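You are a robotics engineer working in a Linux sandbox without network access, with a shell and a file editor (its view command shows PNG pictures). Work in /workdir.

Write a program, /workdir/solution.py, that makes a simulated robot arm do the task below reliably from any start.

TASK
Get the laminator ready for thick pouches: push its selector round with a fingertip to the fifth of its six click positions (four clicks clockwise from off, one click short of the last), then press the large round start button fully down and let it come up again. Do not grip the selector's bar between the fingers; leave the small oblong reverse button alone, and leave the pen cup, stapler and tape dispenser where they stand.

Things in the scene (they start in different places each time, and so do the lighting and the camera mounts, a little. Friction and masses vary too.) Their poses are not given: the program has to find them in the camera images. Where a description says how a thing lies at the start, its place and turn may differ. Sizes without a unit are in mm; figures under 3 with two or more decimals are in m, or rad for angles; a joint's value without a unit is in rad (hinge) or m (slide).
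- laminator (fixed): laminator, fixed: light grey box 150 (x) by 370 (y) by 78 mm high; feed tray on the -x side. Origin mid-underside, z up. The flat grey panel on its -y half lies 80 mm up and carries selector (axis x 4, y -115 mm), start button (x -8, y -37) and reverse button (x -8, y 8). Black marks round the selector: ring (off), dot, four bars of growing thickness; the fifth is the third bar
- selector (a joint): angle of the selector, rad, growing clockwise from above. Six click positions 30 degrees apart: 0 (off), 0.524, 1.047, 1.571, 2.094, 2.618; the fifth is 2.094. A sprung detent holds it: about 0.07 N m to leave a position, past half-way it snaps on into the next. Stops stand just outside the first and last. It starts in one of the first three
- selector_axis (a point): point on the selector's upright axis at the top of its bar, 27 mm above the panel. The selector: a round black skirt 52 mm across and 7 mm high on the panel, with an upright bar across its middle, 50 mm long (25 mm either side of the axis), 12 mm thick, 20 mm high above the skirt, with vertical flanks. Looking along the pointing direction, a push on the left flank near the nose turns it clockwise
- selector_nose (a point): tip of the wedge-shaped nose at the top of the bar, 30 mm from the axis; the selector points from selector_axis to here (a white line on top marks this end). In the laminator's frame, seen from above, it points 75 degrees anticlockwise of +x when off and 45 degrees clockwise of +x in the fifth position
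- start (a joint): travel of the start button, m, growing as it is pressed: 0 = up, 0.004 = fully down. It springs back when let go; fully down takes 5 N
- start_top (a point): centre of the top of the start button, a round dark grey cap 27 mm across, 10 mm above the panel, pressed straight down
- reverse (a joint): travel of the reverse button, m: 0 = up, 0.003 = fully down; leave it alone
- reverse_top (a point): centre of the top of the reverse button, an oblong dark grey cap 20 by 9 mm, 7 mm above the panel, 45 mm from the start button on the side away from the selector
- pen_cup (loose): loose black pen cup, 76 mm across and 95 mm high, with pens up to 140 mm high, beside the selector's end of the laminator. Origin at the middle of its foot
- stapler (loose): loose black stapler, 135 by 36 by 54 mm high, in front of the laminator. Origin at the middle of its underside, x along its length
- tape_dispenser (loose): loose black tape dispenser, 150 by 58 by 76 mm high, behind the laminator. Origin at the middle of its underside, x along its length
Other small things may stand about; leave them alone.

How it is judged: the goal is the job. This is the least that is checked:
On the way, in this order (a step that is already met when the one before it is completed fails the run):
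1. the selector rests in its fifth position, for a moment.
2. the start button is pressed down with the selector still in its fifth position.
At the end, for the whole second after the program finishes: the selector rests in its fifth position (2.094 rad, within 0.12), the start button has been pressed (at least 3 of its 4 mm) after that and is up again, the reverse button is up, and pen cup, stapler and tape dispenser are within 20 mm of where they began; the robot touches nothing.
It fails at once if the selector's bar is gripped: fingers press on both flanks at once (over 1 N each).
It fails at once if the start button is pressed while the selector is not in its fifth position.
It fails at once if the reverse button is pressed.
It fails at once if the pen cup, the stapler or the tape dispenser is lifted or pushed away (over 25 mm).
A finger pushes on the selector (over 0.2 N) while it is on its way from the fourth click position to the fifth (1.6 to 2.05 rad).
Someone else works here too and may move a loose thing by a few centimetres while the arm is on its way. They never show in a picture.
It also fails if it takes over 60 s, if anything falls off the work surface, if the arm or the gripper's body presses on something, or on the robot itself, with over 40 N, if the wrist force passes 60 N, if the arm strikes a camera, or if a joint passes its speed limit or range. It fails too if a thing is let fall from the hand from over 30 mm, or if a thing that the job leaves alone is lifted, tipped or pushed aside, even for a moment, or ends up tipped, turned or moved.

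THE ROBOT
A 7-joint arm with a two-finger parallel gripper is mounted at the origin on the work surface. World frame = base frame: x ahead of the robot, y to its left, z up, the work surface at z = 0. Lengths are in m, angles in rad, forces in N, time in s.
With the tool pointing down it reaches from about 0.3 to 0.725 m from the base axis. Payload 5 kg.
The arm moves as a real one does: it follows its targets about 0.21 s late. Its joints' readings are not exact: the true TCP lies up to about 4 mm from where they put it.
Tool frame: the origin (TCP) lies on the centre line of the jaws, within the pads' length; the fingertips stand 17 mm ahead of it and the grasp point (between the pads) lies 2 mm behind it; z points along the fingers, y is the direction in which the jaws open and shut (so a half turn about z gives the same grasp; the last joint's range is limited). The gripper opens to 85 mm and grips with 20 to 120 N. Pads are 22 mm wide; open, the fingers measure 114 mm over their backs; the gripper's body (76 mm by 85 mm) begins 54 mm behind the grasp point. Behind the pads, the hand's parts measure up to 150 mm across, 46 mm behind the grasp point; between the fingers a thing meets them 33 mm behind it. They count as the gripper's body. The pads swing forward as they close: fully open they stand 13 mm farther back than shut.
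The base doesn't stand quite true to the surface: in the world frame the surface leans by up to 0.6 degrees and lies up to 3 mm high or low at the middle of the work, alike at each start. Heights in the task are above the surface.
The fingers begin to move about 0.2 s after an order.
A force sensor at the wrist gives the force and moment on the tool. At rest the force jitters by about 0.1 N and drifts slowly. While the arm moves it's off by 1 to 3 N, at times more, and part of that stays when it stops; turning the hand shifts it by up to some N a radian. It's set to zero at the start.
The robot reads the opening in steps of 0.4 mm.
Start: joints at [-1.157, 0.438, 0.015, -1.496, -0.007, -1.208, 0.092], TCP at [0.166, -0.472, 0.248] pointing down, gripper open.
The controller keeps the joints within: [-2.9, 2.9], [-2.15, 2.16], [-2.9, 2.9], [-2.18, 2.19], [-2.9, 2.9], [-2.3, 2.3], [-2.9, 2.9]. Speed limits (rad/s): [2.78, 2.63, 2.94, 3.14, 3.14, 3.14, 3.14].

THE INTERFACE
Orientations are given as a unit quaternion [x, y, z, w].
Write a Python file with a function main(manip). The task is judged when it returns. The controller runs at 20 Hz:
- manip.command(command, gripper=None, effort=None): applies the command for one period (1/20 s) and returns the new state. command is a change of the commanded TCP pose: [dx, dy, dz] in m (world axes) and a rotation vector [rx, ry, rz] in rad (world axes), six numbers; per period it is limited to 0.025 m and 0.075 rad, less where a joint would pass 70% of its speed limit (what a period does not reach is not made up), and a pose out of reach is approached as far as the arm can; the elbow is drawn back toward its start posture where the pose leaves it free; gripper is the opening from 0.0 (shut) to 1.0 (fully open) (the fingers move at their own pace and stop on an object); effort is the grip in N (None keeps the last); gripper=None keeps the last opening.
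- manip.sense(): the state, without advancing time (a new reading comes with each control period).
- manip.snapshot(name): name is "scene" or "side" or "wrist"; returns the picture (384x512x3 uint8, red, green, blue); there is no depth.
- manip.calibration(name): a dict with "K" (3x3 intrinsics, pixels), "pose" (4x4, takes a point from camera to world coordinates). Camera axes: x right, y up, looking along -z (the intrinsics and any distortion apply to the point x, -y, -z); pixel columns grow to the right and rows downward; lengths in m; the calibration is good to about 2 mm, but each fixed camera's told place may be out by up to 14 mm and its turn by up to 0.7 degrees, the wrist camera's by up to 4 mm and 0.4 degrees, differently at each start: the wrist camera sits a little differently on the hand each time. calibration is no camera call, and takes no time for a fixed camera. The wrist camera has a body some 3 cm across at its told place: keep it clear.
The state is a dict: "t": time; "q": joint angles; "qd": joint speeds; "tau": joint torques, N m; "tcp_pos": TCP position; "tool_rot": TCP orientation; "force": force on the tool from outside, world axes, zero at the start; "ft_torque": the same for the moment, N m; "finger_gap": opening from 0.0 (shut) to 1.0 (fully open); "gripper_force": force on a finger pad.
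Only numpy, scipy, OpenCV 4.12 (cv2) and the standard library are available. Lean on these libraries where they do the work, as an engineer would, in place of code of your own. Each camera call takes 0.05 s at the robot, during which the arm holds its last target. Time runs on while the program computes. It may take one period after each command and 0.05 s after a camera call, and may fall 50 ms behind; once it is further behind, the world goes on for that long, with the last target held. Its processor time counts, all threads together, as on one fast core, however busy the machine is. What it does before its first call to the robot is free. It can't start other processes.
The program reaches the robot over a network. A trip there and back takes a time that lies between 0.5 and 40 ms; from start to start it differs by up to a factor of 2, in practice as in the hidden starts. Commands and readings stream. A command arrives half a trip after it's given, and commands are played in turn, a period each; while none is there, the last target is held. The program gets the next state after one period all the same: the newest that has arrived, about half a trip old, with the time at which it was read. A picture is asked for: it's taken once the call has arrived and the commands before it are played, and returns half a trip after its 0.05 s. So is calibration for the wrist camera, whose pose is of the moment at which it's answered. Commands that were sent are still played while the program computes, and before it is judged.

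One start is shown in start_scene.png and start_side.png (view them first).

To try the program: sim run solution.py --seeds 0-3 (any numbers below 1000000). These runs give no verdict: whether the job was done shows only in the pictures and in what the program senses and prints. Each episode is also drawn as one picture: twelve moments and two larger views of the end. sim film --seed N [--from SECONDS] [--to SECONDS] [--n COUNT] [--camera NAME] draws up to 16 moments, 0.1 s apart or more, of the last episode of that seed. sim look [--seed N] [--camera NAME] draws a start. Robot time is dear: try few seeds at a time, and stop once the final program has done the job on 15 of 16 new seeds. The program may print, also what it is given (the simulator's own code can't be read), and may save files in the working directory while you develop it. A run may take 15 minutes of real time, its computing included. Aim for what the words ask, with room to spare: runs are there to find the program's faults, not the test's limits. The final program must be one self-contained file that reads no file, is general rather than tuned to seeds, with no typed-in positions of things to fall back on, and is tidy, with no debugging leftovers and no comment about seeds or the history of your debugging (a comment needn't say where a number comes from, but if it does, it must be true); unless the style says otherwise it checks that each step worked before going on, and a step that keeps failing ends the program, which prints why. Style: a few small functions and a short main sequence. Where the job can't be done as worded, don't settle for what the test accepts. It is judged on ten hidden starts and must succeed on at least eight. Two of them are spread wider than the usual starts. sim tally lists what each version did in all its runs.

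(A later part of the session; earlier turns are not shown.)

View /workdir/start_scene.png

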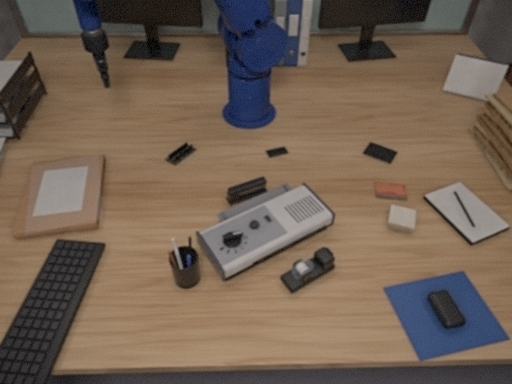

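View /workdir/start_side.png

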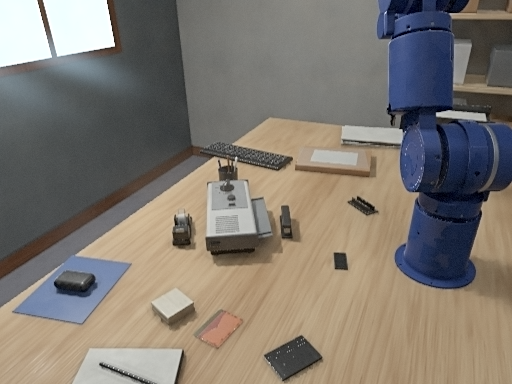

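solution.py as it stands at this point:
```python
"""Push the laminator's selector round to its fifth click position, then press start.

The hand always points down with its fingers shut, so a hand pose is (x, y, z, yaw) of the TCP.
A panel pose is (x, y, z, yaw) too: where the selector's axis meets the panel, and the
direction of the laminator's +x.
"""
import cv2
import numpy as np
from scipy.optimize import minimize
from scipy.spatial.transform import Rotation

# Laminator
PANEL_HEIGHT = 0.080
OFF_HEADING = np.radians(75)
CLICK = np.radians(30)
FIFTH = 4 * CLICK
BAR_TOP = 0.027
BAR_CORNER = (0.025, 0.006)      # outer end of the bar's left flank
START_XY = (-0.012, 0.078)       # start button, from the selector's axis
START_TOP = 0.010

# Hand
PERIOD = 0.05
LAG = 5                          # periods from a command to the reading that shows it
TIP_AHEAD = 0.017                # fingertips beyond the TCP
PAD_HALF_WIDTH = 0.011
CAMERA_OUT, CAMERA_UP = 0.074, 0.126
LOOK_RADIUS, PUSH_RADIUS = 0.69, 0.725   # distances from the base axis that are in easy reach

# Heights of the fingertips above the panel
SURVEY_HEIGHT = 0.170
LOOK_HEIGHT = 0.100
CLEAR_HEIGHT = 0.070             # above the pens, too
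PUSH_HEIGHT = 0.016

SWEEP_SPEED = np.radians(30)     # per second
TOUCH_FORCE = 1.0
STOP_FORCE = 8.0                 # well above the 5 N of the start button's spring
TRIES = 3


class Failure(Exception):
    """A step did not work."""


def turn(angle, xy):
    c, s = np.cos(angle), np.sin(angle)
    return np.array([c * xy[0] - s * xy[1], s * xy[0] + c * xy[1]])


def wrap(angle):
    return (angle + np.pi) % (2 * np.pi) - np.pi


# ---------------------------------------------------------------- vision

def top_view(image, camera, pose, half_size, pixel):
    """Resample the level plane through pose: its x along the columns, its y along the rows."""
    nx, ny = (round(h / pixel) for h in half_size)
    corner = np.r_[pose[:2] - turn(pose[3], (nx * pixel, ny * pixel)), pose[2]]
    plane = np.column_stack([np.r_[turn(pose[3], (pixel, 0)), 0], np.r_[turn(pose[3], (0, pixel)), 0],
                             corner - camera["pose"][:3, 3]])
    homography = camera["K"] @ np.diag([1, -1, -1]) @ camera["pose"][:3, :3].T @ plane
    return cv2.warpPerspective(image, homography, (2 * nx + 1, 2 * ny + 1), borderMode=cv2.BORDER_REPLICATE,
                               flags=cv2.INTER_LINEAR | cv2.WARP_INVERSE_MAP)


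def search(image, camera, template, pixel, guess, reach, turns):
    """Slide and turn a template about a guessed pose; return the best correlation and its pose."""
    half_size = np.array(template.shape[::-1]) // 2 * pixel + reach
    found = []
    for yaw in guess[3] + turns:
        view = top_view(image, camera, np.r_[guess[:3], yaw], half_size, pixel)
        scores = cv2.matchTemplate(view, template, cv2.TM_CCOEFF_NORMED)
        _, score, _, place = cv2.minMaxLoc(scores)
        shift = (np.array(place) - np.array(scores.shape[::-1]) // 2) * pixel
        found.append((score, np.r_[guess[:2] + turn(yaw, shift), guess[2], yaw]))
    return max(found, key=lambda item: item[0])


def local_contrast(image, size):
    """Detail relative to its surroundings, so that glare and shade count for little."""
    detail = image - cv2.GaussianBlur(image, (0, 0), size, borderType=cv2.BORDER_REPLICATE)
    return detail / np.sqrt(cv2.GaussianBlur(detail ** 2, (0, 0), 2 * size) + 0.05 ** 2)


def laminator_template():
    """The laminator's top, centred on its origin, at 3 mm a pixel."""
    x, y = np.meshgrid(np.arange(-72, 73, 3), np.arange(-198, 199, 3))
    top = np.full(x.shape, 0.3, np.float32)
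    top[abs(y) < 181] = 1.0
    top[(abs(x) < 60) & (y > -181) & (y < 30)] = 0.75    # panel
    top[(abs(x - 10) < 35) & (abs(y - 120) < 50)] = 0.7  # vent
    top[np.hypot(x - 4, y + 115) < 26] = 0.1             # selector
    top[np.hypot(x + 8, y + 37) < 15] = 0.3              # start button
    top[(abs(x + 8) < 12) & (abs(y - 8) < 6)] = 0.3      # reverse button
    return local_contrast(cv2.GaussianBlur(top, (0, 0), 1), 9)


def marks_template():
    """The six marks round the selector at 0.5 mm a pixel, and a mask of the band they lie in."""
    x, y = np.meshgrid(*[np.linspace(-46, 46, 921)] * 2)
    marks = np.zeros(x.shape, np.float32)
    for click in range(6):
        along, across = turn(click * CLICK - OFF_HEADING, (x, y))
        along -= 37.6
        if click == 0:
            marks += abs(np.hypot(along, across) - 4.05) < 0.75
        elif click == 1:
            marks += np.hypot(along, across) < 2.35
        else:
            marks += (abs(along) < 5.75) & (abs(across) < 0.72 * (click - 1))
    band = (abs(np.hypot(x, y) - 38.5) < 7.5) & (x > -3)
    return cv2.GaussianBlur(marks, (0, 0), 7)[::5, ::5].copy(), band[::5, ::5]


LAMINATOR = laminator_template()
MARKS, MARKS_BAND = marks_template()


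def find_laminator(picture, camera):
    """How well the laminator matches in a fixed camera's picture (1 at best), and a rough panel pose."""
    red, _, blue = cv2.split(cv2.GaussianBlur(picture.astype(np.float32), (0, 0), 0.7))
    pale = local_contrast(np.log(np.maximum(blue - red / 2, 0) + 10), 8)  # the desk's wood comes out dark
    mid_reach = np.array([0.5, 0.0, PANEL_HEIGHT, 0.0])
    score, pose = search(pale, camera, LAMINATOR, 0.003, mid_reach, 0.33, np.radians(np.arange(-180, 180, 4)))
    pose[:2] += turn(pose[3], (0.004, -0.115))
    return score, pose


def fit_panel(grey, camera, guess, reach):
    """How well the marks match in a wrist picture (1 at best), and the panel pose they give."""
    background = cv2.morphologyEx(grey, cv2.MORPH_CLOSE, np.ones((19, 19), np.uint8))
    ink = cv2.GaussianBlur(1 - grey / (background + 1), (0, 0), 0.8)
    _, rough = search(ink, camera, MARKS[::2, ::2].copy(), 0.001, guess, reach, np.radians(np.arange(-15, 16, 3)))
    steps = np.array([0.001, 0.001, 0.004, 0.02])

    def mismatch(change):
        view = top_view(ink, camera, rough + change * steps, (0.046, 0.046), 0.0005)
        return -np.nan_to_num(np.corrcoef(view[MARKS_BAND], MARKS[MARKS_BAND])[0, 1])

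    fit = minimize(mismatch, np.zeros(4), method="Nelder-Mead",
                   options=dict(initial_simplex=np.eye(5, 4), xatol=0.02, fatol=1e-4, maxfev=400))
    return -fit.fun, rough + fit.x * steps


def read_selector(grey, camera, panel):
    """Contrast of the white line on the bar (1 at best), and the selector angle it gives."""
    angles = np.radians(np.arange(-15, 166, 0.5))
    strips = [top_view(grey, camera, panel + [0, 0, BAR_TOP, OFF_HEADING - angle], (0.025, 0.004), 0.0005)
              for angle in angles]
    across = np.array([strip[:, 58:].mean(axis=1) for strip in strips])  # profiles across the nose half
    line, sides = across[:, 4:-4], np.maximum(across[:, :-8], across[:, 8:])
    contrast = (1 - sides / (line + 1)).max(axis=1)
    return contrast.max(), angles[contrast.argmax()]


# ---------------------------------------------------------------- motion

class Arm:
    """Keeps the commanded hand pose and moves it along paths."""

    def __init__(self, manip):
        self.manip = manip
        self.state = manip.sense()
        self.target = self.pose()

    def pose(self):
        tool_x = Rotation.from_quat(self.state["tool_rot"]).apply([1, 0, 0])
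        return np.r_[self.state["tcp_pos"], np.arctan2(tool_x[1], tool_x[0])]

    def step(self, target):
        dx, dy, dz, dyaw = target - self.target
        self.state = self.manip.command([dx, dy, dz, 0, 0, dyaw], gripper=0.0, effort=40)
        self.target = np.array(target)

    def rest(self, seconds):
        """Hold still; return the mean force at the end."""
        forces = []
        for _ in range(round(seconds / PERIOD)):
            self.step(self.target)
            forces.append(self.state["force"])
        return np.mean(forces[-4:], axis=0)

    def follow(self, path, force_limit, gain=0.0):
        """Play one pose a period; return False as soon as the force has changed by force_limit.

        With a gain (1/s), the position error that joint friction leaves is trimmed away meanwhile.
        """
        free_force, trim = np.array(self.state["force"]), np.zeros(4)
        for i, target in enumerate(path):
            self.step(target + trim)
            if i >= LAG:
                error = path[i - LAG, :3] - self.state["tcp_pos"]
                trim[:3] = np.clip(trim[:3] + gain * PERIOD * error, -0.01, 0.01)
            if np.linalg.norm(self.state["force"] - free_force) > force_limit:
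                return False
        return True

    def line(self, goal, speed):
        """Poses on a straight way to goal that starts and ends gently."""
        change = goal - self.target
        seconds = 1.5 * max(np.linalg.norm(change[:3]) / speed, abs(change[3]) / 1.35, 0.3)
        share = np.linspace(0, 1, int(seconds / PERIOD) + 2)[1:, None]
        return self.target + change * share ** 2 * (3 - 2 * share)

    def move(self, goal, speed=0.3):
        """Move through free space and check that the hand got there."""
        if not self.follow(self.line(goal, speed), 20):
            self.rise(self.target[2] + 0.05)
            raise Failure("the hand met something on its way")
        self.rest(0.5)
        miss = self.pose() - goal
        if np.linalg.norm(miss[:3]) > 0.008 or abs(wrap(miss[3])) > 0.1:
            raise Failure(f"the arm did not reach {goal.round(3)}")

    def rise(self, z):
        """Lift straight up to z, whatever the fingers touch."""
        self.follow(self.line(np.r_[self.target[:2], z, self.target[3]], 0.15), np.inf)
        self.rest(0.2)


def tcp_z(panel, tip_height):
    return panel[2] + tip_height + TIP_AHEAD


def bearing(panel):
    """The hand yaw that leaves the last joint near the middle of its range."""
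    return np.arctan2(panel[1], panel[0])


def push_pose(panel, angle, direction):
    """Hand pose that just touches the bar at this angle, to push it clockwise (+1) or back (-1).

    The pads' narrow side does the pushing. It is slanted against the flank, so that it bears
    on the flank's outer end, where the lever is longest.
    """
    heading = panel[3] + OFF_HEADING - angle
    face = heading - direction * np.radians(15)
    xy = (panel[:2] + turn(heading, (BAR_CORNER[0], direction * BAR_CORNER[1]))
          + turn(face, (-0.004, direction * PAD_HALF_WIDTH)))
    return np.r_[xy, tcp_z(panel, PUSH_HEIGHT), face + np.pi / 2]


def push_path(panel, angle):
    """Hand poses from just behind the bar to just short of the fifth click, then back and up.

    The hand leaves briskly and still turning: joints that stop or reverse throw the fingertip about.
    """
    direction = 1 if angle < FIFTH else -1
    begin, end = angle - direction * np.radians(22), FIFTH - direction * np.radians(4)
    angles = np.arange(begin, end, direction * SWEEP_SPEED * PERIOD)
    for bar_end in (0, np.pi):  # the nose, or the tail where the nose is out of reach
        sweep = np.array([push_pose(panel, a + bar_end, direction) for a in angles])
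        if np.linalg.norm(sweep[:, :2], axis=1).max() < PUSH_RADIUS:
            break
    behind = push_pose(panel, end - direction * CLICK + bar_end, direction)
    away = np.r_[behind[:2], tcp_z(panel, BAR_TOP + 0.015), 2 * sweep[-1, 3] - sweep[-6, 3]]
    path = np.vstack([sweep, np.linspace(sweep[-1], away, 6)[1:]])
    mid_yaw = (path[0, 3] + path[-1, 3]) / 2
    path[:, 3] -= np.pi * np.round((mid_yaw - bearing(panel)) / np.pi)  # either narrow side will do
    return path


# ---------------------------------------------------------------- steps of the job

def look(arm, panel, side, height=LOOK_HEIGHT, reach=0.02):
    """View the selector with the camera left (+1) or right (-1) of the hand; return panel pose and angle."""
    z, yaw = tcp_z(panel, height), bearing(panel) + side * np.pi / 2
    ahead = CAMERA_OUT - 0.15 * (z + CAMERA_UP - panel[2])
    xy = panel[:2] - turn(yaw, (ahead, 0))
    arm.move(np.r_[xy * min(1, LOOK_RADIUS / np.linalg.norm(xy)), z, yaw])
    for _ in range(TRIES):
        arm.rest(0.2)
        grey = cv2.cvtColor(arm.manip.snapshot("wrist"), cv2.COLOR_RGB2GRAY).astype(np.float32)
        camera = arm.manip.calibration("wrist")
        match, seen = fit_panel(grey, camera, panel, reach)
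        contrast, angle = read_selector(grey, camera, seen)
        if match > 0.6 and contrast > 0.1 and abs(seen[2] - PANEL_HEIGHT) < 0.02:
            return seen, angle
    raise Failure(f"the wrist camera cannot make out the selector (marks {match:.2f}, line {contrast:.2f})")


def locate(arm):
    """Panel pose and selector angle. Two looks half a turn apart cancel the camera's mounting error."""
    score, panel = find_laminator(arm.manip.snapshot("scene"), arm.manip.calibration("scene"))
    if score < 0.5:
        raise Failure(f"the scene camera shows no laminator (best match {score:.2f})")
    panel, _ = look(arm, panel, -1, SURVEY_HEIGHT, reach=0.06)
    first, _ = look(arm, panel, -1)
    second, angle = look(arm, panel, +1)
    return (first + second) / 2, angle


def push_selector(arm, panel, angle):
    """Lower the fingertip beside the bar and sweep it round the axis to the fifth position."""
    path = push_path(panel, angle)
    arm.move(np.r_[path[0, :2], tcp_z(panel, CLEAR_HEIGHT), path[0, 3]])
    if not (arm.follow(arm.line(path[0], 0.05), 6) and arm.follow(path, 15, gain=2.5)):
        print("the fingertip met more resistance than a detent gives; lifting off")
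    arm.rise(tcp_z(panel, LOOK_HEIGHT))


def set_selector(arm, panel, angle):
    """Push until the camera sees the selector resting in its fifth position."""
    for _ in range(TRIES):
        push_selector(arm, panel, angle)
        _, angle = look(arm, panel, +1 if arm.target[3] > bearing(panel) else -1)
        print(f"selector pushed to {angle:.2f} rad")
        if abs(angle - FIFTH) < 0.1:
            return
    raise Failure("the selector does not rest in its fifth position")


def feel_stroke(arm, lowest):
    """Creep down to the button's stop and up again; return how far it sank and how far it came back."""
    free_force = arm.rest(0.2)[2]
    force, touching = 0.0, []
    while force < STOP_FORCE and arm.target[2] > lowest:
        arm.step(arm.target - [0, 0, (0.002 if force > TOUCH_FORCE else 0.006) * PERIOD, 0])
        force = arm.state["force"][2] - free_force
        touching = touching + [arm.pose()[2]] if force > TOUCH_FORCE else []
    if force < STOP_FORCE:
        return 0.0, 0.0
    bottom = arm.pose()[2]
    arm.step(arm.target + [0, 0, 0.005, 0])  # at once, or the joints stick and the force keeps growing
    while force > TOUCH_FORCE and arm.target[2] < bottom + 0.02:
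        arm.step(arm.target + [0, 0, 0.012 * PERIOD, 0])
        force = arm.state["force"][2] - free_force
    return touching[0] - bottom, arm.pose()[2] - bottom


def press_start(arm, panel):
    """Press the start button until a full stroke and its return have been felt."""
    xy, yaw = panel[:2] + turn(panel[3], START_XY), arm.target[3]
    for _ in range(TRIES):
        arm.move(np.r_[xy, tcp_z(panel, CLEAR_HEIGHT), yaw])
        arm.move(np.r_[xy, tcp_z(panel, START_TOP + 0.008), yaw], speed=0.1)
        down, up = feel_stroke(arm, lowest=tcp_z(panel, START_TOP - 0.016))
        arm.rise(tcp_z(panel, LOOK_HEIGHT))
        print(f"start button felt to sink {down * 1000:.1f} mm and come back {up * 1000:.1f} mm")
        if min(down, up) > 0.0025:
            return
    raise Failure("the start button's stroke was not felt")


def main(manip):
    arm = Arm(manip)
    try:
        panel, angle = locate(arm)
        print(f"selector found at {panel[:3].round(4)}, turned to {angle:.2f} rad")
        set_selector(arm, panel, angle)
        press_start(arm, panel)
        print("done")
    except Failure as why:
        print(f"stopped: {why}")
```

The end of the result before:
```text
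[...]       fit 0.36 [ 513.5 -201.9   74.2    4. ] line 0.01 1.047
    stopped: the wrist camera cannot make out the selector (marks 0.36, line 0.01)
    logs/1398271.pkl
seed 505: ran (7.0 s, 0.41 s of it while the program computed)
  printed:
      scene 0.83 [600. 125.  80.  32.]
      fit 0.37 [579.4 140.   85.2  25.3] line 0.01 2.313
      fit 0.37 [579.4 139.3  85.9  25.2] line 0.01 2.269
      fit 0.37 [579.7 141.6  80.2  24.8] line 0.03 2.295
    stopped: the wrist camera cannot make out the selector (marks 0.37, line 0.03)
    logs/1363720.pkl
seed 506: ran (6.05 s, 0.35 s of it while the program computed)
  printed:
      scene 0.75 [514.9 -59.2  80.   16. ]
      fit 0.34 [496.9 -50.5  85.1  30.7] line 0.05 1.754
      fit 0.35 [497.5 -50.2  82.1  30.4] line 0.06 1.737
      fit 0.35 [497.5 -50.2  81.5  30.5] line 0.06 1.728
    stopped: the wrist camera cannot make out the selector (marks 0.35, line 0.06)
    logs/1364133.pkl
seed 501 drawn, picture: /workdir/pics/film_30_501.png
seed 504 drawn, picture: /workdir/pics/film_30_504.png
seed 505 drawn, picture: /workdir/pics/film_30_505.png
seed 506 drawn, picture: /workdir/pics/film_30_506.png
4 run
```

```bash
cd /workdir; cat > t3.py <<'E'
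import solution as S,cv2,numpy as np,pickle
O=[]
for f in (1395466,1398271,1363720,1364133):
    log,pics,cals=pickle.load(open(f'logs/{f}.pkl','rb'))
    _,p=S.find_laminator(pics[0][1],cals[0])
    g=cv2.cvtColor(pics[1][1],cv2.COLOR_RGB2GRAY).astype('f4')
    bg=cv2.morphologyEx(g,cv2.MORPH_CLOSE,np.ones((19,19),np.uint8));ink=cv2.GaussianBlur(1-g/(bg+1),(0,0),.8)
    O.append(np.vstack([S.top_view(x,cals[1],p,(.106,.106),.0005) for x in (g,ink*300)]))
cv2.imwrite('m.png',np.hstack(O).clip(0,255).astype('u1'))
E
python3 t3.py
```

View /workdir/m.png

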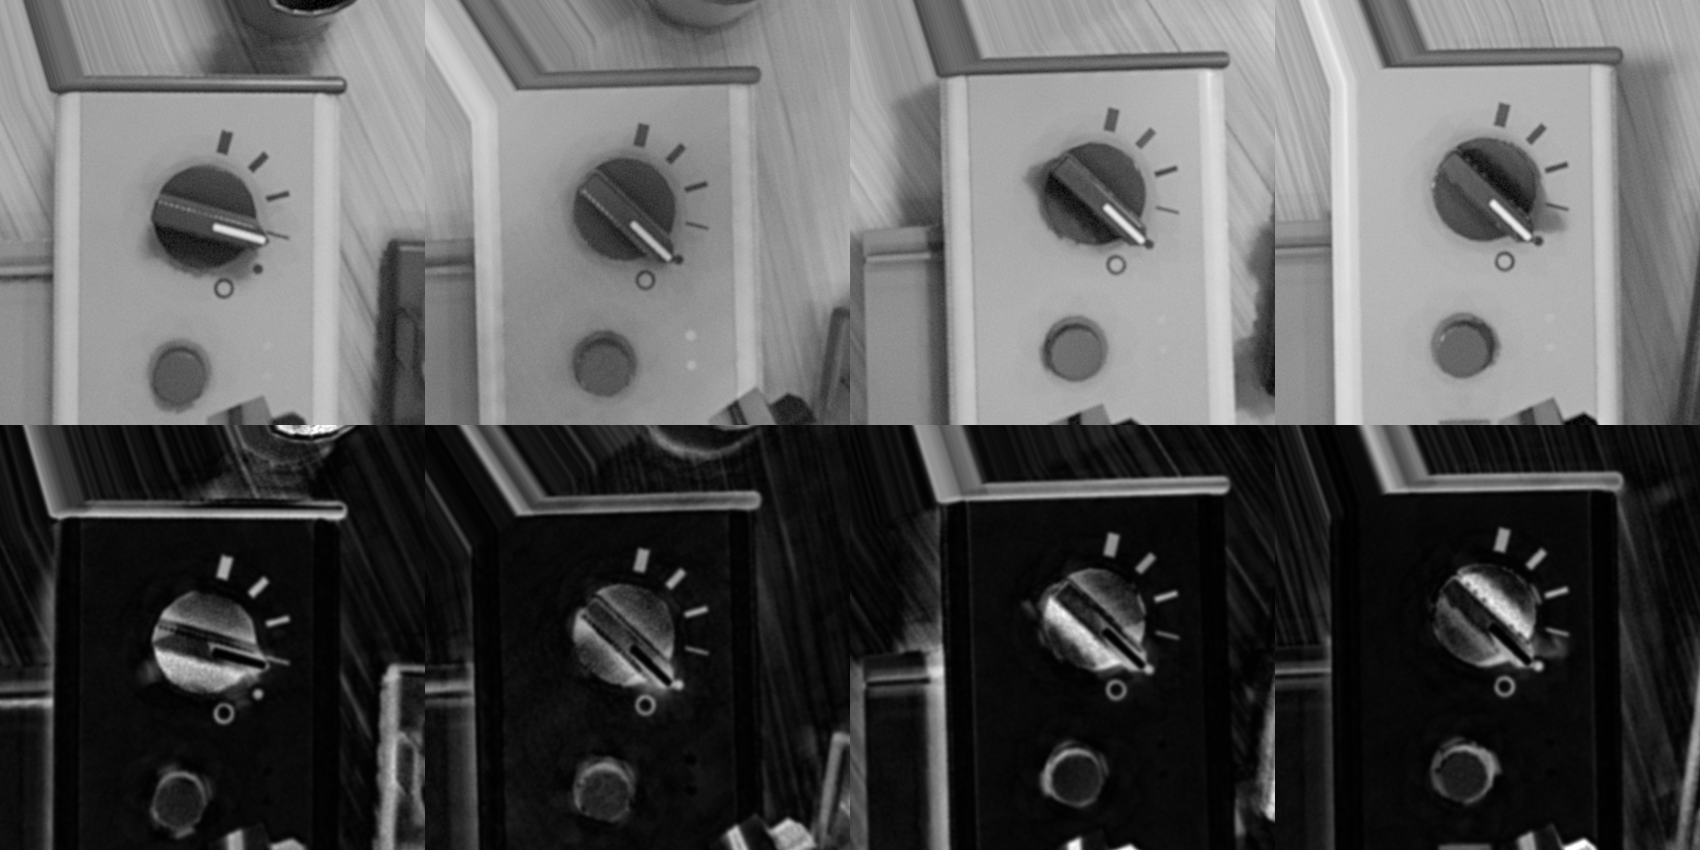

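```bash
cd /workdir; python3 - <<'E'
s=open('solution.py').read()
def rep(a,b):
    global s
    assert s.count(a)==1,a
    s=s.replace(a,b)
rep("guess, reach, turns):","guess, reach, turns, mask=None):")
rep('''        scores = cv2.matchTemplate(view, template, cv2.TM_CCOEFF_NORMED)
''','''        scores = cv2.matchTemplate(view, template, cv2.TM_CCOEFF_NORMED, mask=mask)
        scores[~(scores <= 1)] = 0  # undefined where the view is blank
''')
rep('''    _, rough = search(ink, camera, MARKS[::2, ::2].copy(), 0.001, guess, reach, np.radians(np.arange(-15, 16, 3)))
''','''    _, rough = search(ink, camera, MARKS[::2, ::2].copy(), 0.001, guess, reach, np.radians(np.arange(-12, 13, 2)),
                      mask=MARKS_BAND[::2, ::2].astype(np.uint8))
''')
open('solution.py','w').write(s)
E
cat > t4.py <<'E'
import solution as S,cv2,numpy as np,pickle,glob,time
from multiprocessing import Pool
cv2.setNumThreads(1)
def f(fn):
    rng=np.random.default_rng(0);out=[]
    log,pics,cals=pickle.load(open(fn,'rb'))
    _,p=S.find_laminator(pics[0][1],cals[0])
    for k in range(1,len(pics)):
        g=cv2.cvtColor(pics[k][1],cv2.COLOR_RGB2GRAY).astype('f4')
        t=time.process_time();m,p=S.fit_panel(g,cals[k],p,.06);t=time.process_time()-t;bad=0
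        for i in range(6):
            g2=g if i<3 else np.clip(g*.4+rng.normal(0,4,g.shape),0,255).astype('f4')
            m2,p2=S.fit_panel(g2,cals[k],p+rng.uniform(-1,1,4)*[.045,.045,.008,.15],.06)
            c,a=S.read_selector(g2,cals[k],p2)
            bad+=np.abs(p2-p)[:2].max()>.001 or abs(p2[2]-p[2])>.003 or m2<.6 or c<.1 or abs(a-S.read_selector(g,cals[k],p)[1])>.05
        bg=cv2.morphologyEx(g,cv2.MORPH_CLOSE,np.ones((19,19),np.uint8));ink=cv2.GaussianBlur(1-g/(bg+1),(0,0),.8)
        sc=np.max([np.nan_to_num(cv2.matchTemplate(S.top_view(ink,cals[k],p+[0,0,0,a],(.106,.106),.001),S.MARKS[::2,::2].copy(),cv2.TM_CCOEFF_NORMED,mask=S.MARKS_BAND[::2,::2].astype('u1')),posinf=0) for a in np.radians(np.arange(-20,21,2))],0)
        b=sc.max();sc[45:76,45:76]=0
        out.append('%.2f(%.2f/%.2f) bad%d %.2fs'%(m,b,sc.max(),bad,t))
    return fn+' '+' | '.join(out)
print('\n'.join(Pool(4).map(f,sorted(glob.glob('logs/*.pkl')))))
E
python3 t4.py
```

```text
logs/1360244.pkl 0.81(0.81/0.46) bad0 0.57s | 0.93(0.93/0.46) bad0 0.62s | 0.91(0.91/0.52) bad0 0.54s | 0.84(0.84/0.50) bad0 0.56s
logs/1363720.pkl 0.92(0.92/0.46) bad0 0.66s | 0.92(0.92/0.47) bad0 0.57s | 0.92(0.92/0.47) bad0 0.54s
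logs/1364133.pkl 0.91(0.91/0.47) bad0 0.70s | 0.92(0.92/0.47) bad0 0.53s | 0.91(0.91/0.47) bad0 0.52s
logs/1365692.pkl 0.97(0.97/0.46) bad0 0.56s | 0.97(0.97/0.46) bad0 0.55s | 0.96(0.96/0.47) bad0 0.52s | 0.99(0.99/0.45) bad0 0.55s
logs/1370025.pkl 0.95(0.94/0.46) bad0 0.56s | 0.91(0.91/0.46) bad0 0.56s | 0.98(0.98/0.46) bad0 0.55s | 0.96(0.96/0.45) bad0 0.56s
logs/1373144.pkl 0.90(0.89/0.47) bad0 0.54s | 0.91(0.91/0.46) bad0 0.55s | 0.98(0.98/0.47) bad0 0.55s | 0.96(0.96/0.43) bad0 0.56s
logs/1382276.pkl 0.85(0.85/0.44) bad0 0.55s | 0.91(0.91/0.45) bad0 0.58s | 0.91(0.90/0.55) bad0 0.56s | 0.90(0.90/0.55) bad0 0.56s | 0.86(0.86/0.56) bad0 0.57s
logs/1385291.pkl 0.92(0.92/0.49) bad0 0.56s | 0.92(0.92/0.46) bad0 0.78s | 0.98(0.98/0.51) bad0 0.81s | 0.94(0.94/0.45) bad0 0.74s
logs/1395466.pkl 0.95(0.95/0.48) bad0 0.60s | 0.95(0.95/0.47) bad0 0.57s | 0.95(0.95/0.47) bad0 0.57s
logs/1398271.pkl 0.87(0.87/0.47) bad0 0.76s | 0.87(0.87/0.48) bad0 0.56s | 0.89(0.88/0.48) bad0 0.57s
```

```bash
cd /workdir; sed -i 's/match > 0.6 and/match > 0.65 and/' solution.py; sim run solution.py --seeds 600-607 | grep -v drawn
```

```text
seed 600: ran (30.13 s, 1.01 s of it while the program computed)
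  peaks (forces smoothed over 0.04 s; joint_speed as a share of its limit): {'wrist_N': 11.32, 'joint_speed': 0.42}
  printed:
    selector found at [ 0.5505 -0.2195  0.079 ], turned to 0.01 rad
    selector pushed to 2.09 rad
    start button felt to sink 3.9 mm and come back 4.3 mm
    done
seed 601: ran (29.07 s, 0.87 s of it while the program computed)
  peaks (forces smoothed over 0.04 s; joint_speed as a share of its limit): {'wrist_N': 10.03, 'joint_speed': 0.42}
  printed:
    selector found at [ 0.6474 -0.1753  0.0774], turned to 1.05 rad
    selector pushed to 2.07 rad
    start button felt to sink 3.8 mm and come back 5.1 mm
    done
seed 602: ran (29.03 s, 0.98 s of it while the program computed)
  peaks (forces smoothed over 0.04 s; joint_speed as a share of its limit): {'wrist_N': 13.32, 'joint_speed': 0.43}
  printed:
    selector found at [0.4608 0.0347 0.0812], turned to 0.81 rad
    selector pushed to 2.10 rad
    start button felt to sink 4.0 mm and come back 4.1 mm
    done
seed 603: ran (29.86 s, 1.22 s of it while the program computed)
  peaks (forces smoothed over 0.04 s; joint_speed as a share of its limit): {'wrist_N': 13.27, 'joint_speed': 0.42}
  printed:
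    selector found at [ 0.5614 -0.1212  0.0805], turned to 0.52 rad
    selector pushed to 2.09 rad
    start button felt to sink 3.9 mm and come back 4.5 mm
    done
seed 604: ran (31.13 s, 1.04 s of it while the program computed)
  peaks (forces smoothed over 0.04 s; joint_speed as a share of its limit): {'wrist_N': 10.35, 'joint_speed': 0.42}
  printed:
    selector found at [ 0.5878 -0.0499  0.0761], turned to -0.01 rad
    selector pushed to 2.09 rad
    start button felt to sink 4.0 mm and come back 5.5 mm
    done
seed 605: ran (29.01 s, 1.44 s of it while the program computed)
  peaks (forces smoothed over 0.04 s; joint_speed as a share of its limit): {'wrist_N': 11.38, 'joint_speed': 0.42}
  printed:
    selector found at [0.5177 0.0907 0.0798], turned to 1.04 rad
    selector pushed to 2.11 rad
    start button felt to sink 3.9 mm and come back 5.0 mm
    done
seed 606: ran (30.11 s, 1.26 s of it while the program computed)
  peaks (forces smoothed over 0.04 s; joint_speed as a share of its limit): {'wrist_N': 9.77, 'joint_speed': 0.42}
  printed:
    selector found at [0.6743 0.1024 0.0804], turned to 1.07 rad
    selector pushed to 2.09 rad
    start button felt to sink 4.0 mm and come back 5.9 mm
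    done
seed 607: ran (28.33 s, 0.99 s of it while the program computed)
  peaks (forces smoothed over 0.04 s; joint_speed as a share of its limit): {'wrist_N': 12.09, 'joint_speed': 0.42}
  printed:
    selector found at [ 0.5168 -0.0586  0.0792], turned to 1.07 rad
    selector pushed to 2.09 rad
    start button felt to sink 4.1 mm and come back 5.4 mm
    done
8 run
```

```bash
cd /workdir; sim run solution.py --seeds 608-615 | grep -v drawn; python3 - <<'E'
import cv2,numpy as np,glob
A=[];B=[]
for s in range(600,616):
    im=cv2.imread(sorted(glob.glob(f'pics/film_*_{s}.png'))[-1])
    A.append(cv2.resize(im[675:,:600],(480,360),interpolation=cv2.INTER_AREA))
    a,b=im[60:190,50:250],im[510:640,950:1150]
    B.append(cv2.resize(np.hstack([a,b,np.clip(cv2.absdiff(a,b).astype(int)*3,0,255).astype('u1')]),None,fx=1.5,fy=1.5))
cv2.imwrite('m.png',np.vstack([np.hstack(A[k*4:k*4+4]) for k in range(4)]))
cv2.imwrite('m2.png',np.vstack([np.hstack(B[k*2:k*2+2]) for k in range(8)]))
E
```

View /workdir/m.png

View /workdir/m2.png

```text
seed 608: ran (31.62 s, 1.27 s of it while the program computed)
  peaks (forces smoothed over 0.04 s; joint_speed as a share of its limit): {'wrist_N': 9.64, 'joint_speed': 0.42}
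  printed:
    selector found at [ 0.6628 -0.0556  0.0793], turned to 0.51 rad
    selector pushed to 2.09 rad
    start button felt to sink 4.1 mm and come back 4.4 mm
    done
seed 609: ran (27.59 s, 1.15 s of it while the program computed)
  peaks (forces smoothed over 0.04 s; joint_speed as a share of its limit): {'wrist_N': 12.1, 'joint_speed': 0.42}
  printed:
    selector found at [ 0.5485 -0.1324  0.0765], turned to 1.06 rad
    selector pushed to 2.11 rad
    start button felt to sink 3.9 mm and come back 5.1 mm
    done
seed 610: ran (29.78 s, 1.07 s of it while the program computed)
  peaks (forces smoothed over 0.04 s; joint_speed as a share of its limit): {'wrist_N': 11.37, 'joint_speed': 0.42}
  printed:
    selector found at [ 0.5605 -0.1165  0.0788], turned to 0.51 rad
    selector pushed to 2.10 rad
    start button felt to sink 3.9 mm and come back 5.1 mm
    done
seed 611: ran (30.5 s, 1.51 s of it while the program computed)
  peaks (forces smoothed over 0.04 s; joint_speed as a share of its limit): {'wrist_N': 12.95, 'joint_speed': 0.42}
  printed:
    selector found at [0.6623 0.0692 0.079 ], turned to 0.79 rad
    selector pushed to 2.09 rad
    start button felt to sink 4.1 mm and come back 4.2 mm
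    done
seed 612: ran (27.46 s, 0.78 s of it while the program computed)
  peaks (forces smoothed over 0.04 s; joint_speed as a share of its limit): {'wrist_N': 12.66, 'joint_speed': 0.43}
  printed:
    selector found at [ 0.4457 -0.1216  0.078 ], turned to 1.04 rad
    selector pushed to 2.09 rad
    start button felt to sink 3.9 mm and come back 4.6 mm
    done
seed 613: ran (31.47 s, 1.13 s of it while the program computed)
  peaks (forces smoothed over 0.04 s; joint_speed as a share of its limit): {'wrist_N': 9.49, 'joint_speed': 0.42}
  printed:
    selector found at [0.6572 0.1186 0.0764], turned to 0.53 rad
    selector pushed to 2.09 rad
    start button felt to sink 4.0 mm and come back 4.7 mm
    done
seed 614: ran (29.75 s, 1.06 s of it while the program computed)
  peaks (forces smoothed over 0.04 s; joint_speed as a share of its limit): {'wrist_N': 11.03, 'joint_speed': 0.42}
  printed:
    selector found at [ 0.6405 -0.052   0.0791], turned to 1.03 rad
    selector pushed to 2.07 rad
    start button felt to sink 4.1 mm and come back 5.0 mm
    done
seed 615: ran (29.55 s, 1.25 s of it while the program computed)
  peaks (forces smoothed over 0.04 s; joint_speed as a share of its limit): {'wrist_N': 12.31, 'joint_speed': 0.42}
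  printed:
    selector found at [ 0.5053 -0.1383  0.0799], turned to 0.53 rad
    selector pushed to 2.09 rad
    start button felt to sink 4.1 mm and come back 4.4 mm
    done
8 run
```

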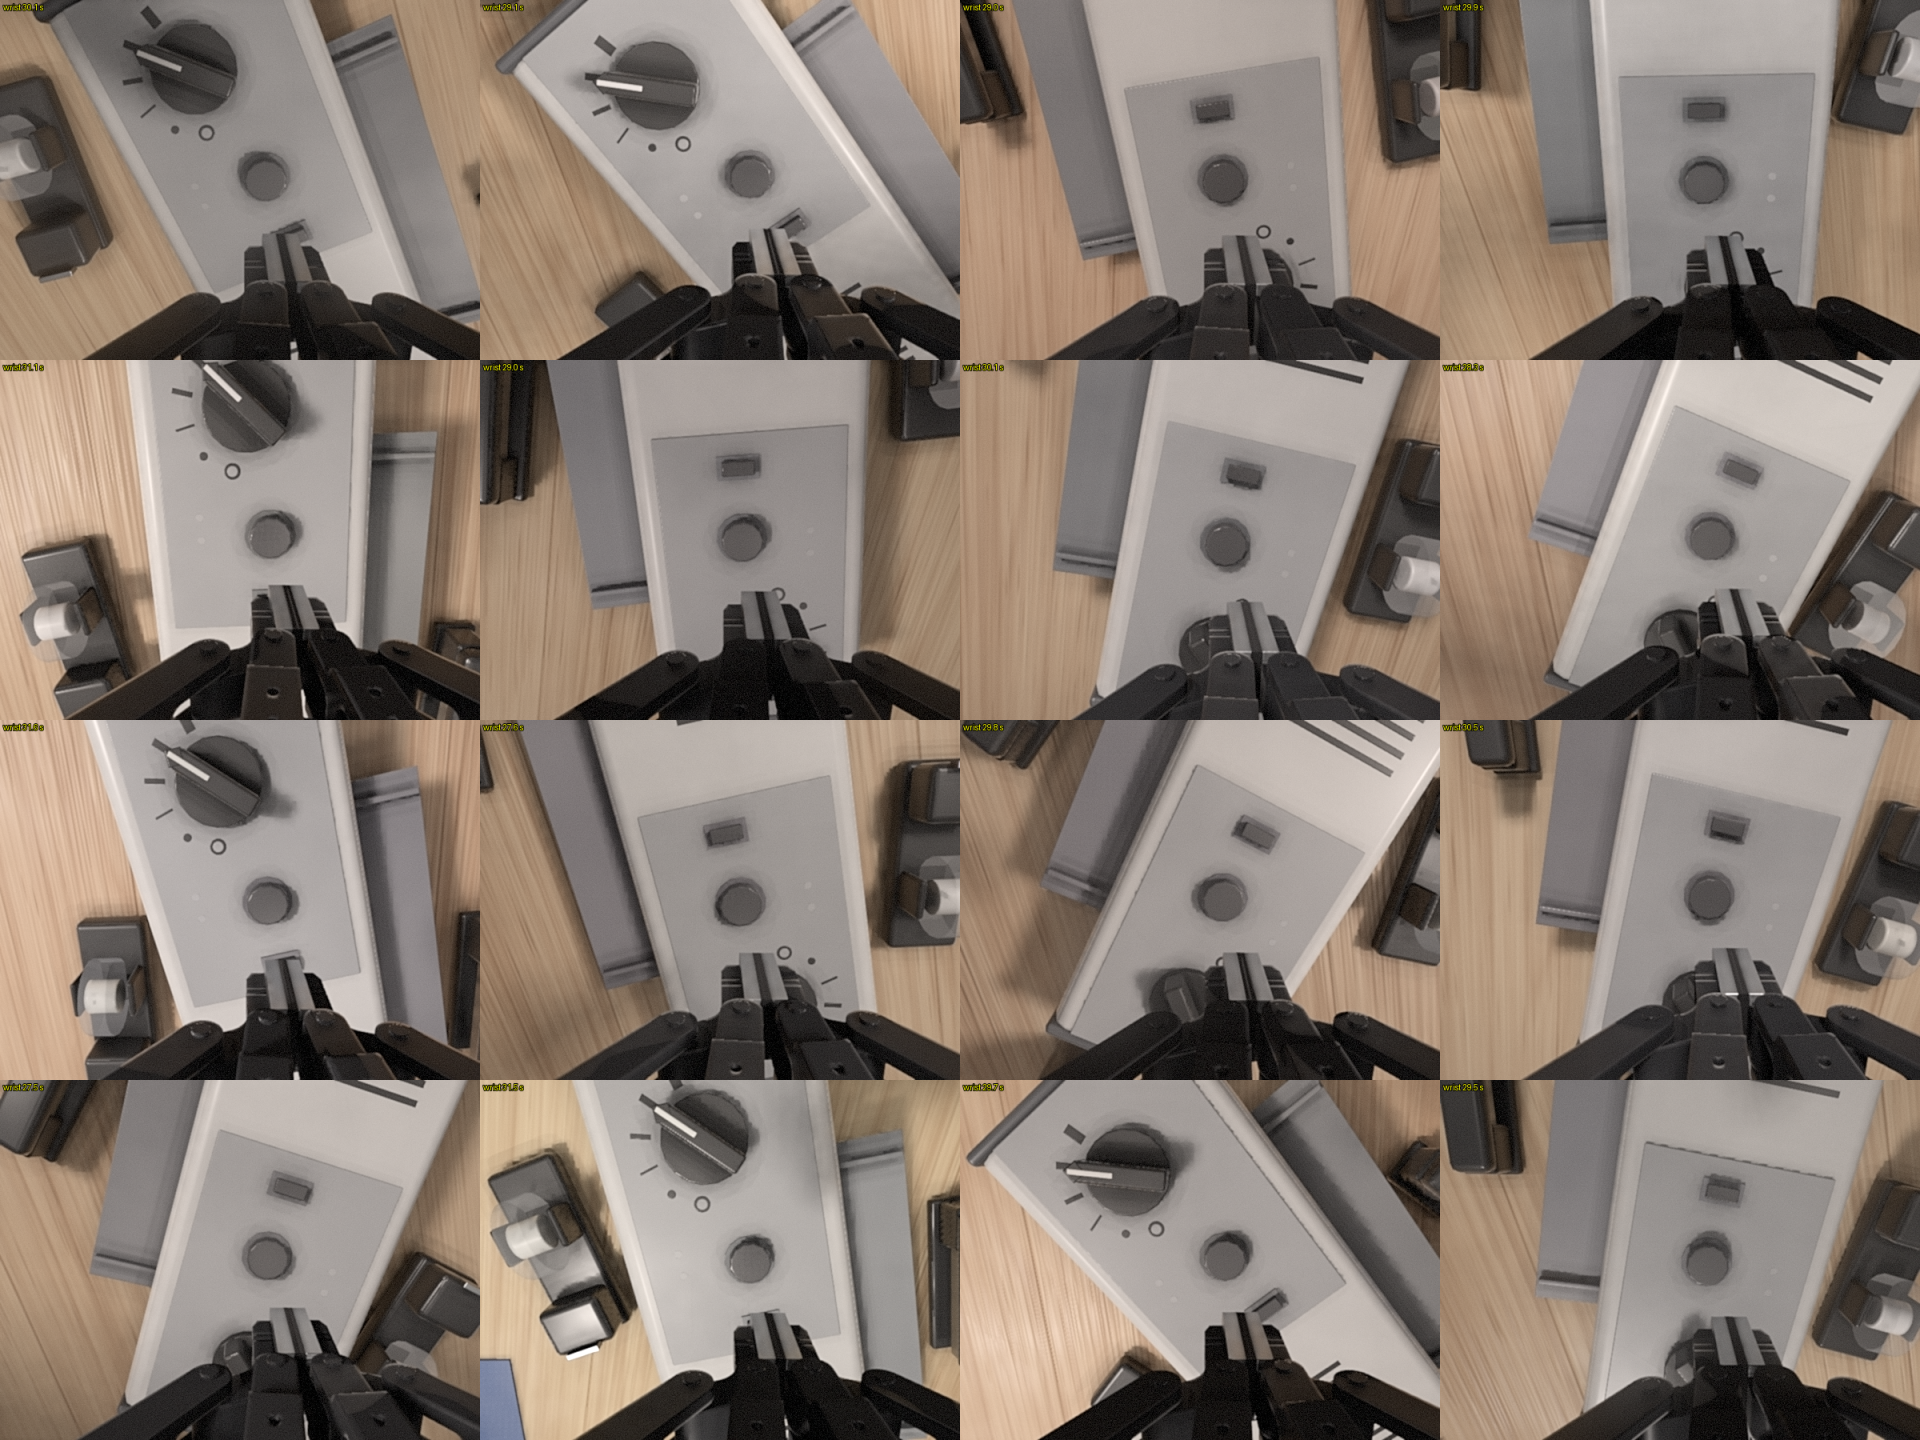

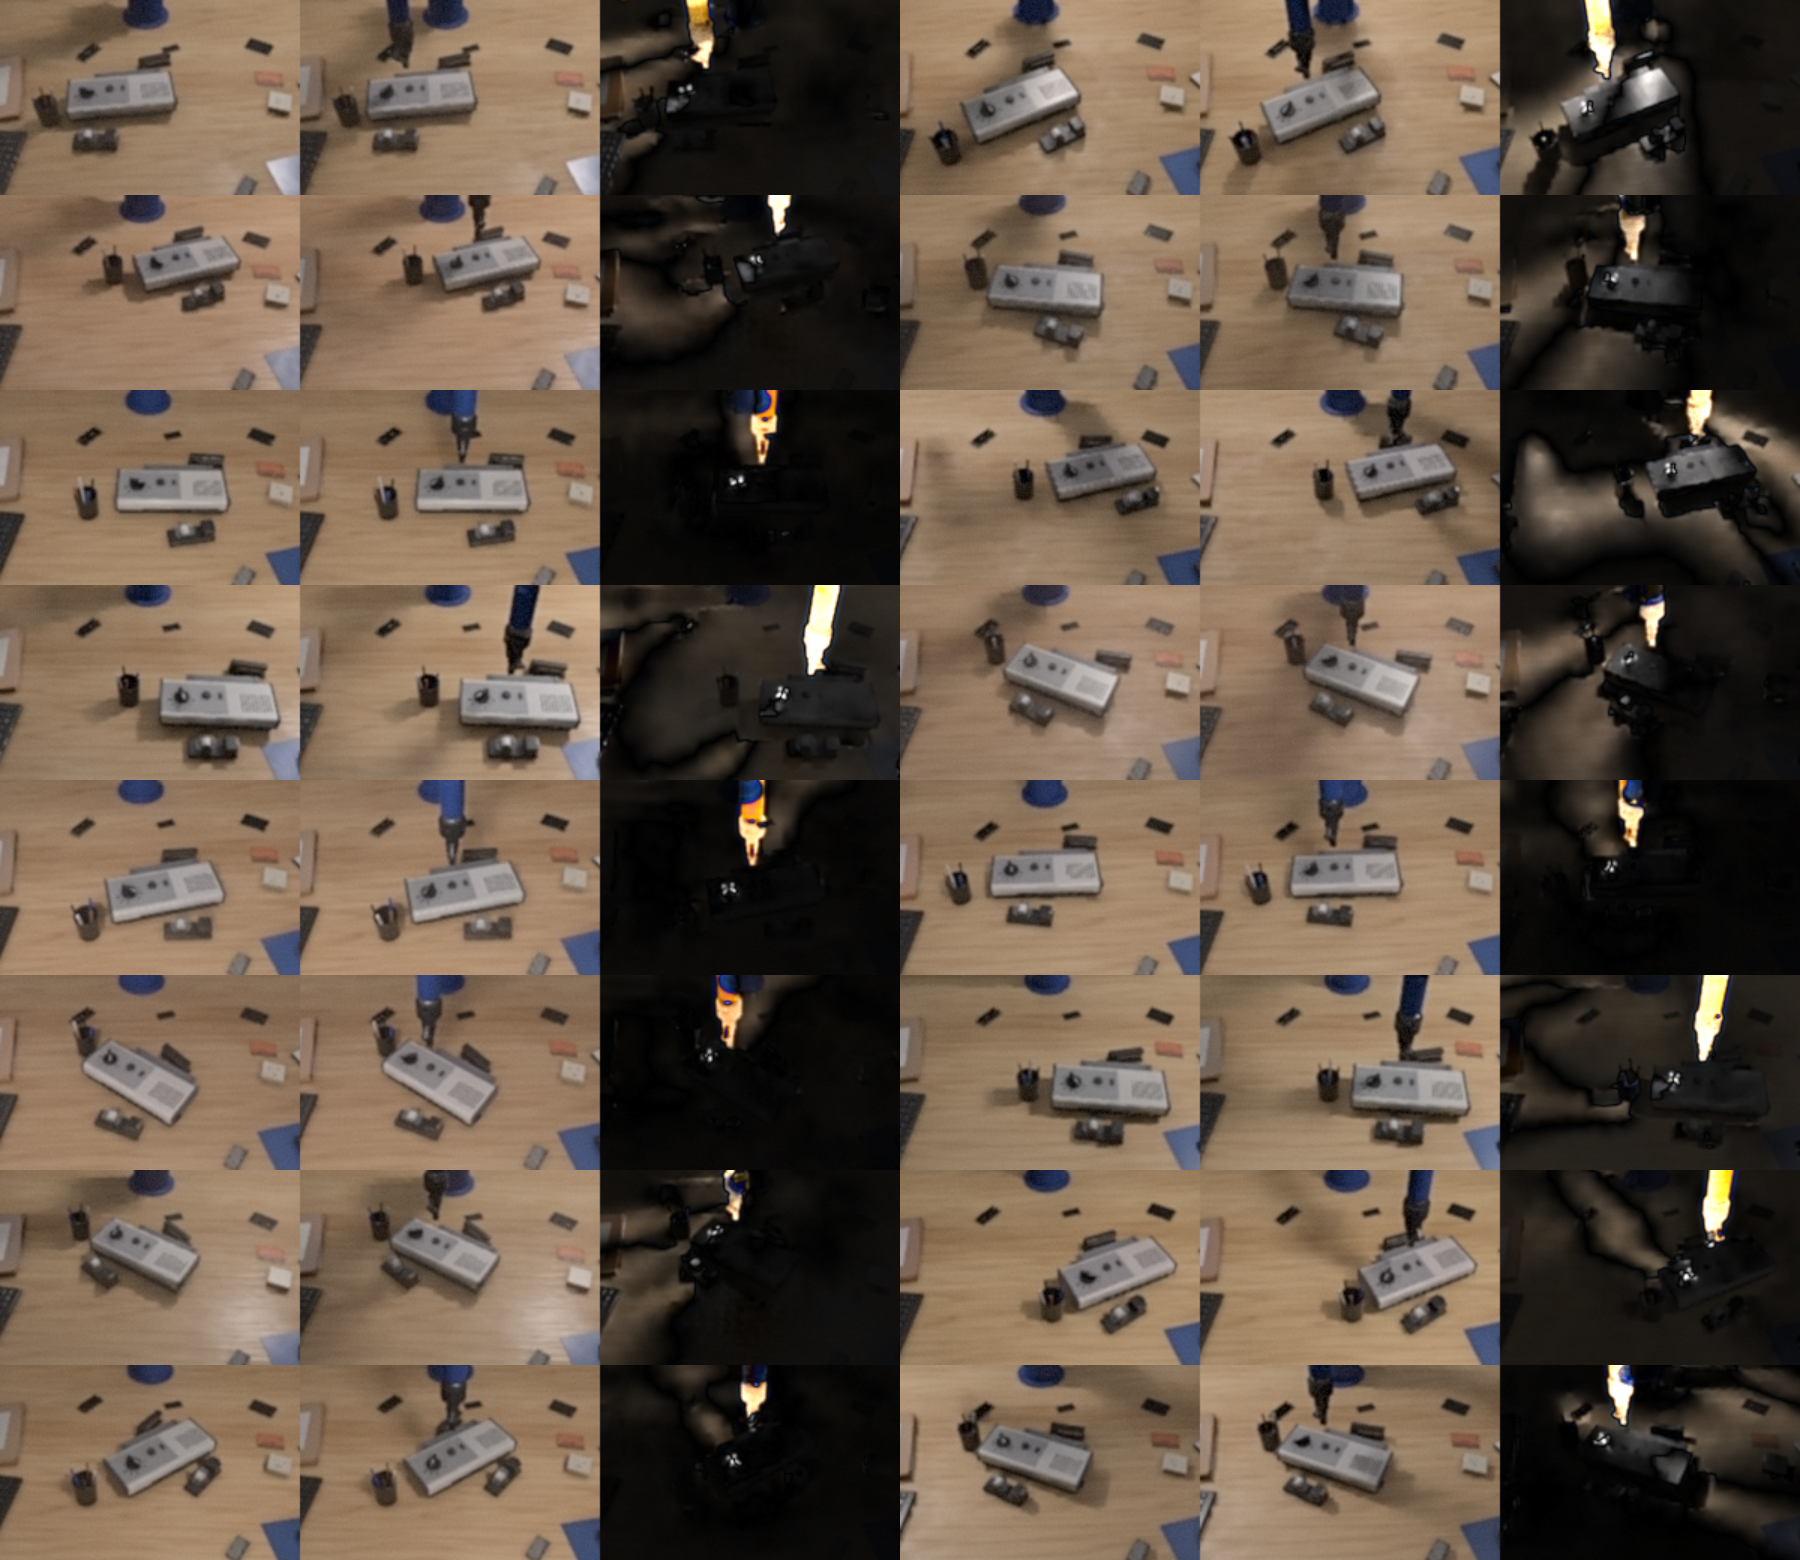

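```bash
cd /workdir; sim tally; grep -nE "seed|open\(|imwrite|pickle" solution.py; wc -l solution.py
```

```text
version 1, probe.py: 1 runs, on seeds 0; peak wrist force 0 N, highest fall 0 mm, largest shift of a thing to be left alone 0 mm
version 2, probe.py: 1 runs, on seeds 0; peak wrist force 1 N, highest fall 0 mm, largest shift of a thing to be left alone 0 mm
version 3, dev.py: 1 runs, on seeds 1; peak wrist force 20 N, highest fall 0 mm, largest shift of a thing to be left alone 0 mm
version 4, dev.py: 4 runs, on seeds 10-11,21,35; peak wrist force 18 N, highest fall 0 mm, largest shift of a thing to be left alone 0 mm
version 5, dev.py: 1 runs, on seeds 10; peak wrist force 12 N, highest fall 0 mm, largest shift of a thing to be left alone 0 mm
version 6, dev2.py: 1 runs, on seeds 4; peak wrist force 12 N, highest fall 0 mm, largest shift of a thing to be left alone 0 mm
version 7, dev.py: 3 runs, on seeds 1,10,21; peak wrist force 15 N, highest fall 0 mm, largest shift of a thing to be left alone 0 mm
version 8, dev.py: 3 runs, on seeds 1,10-11; peak wrist force 49 N, highest fall 0 mm, largest shift of a thing to be left alone 0 mm
version 9, dev.py: 3 runs, on seeds 1,11,21; peak wrist force 20 N, highest fall 0 mm, largest shift of a thing to be left alone 0 mm
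version 10, solution.py: 8 runs, on seeds 500-507; peak wrist force 13 N, highest fall 0 mm, largest shift of a thing to be left alone 0 mm
version 11, dev.py: 4 runs, on seeds 501,504-506; peak wrist force 1 N, highest fall 0 mm, largest shift of a thing to be left alone 0 mm
version 12, solution.py as it stands: 16 runs, on seeds 600-615; peak wrist force 13 N, highest fall 0 mm, largest shift of a thing to be left alone 0 mm
358 solution.py
```

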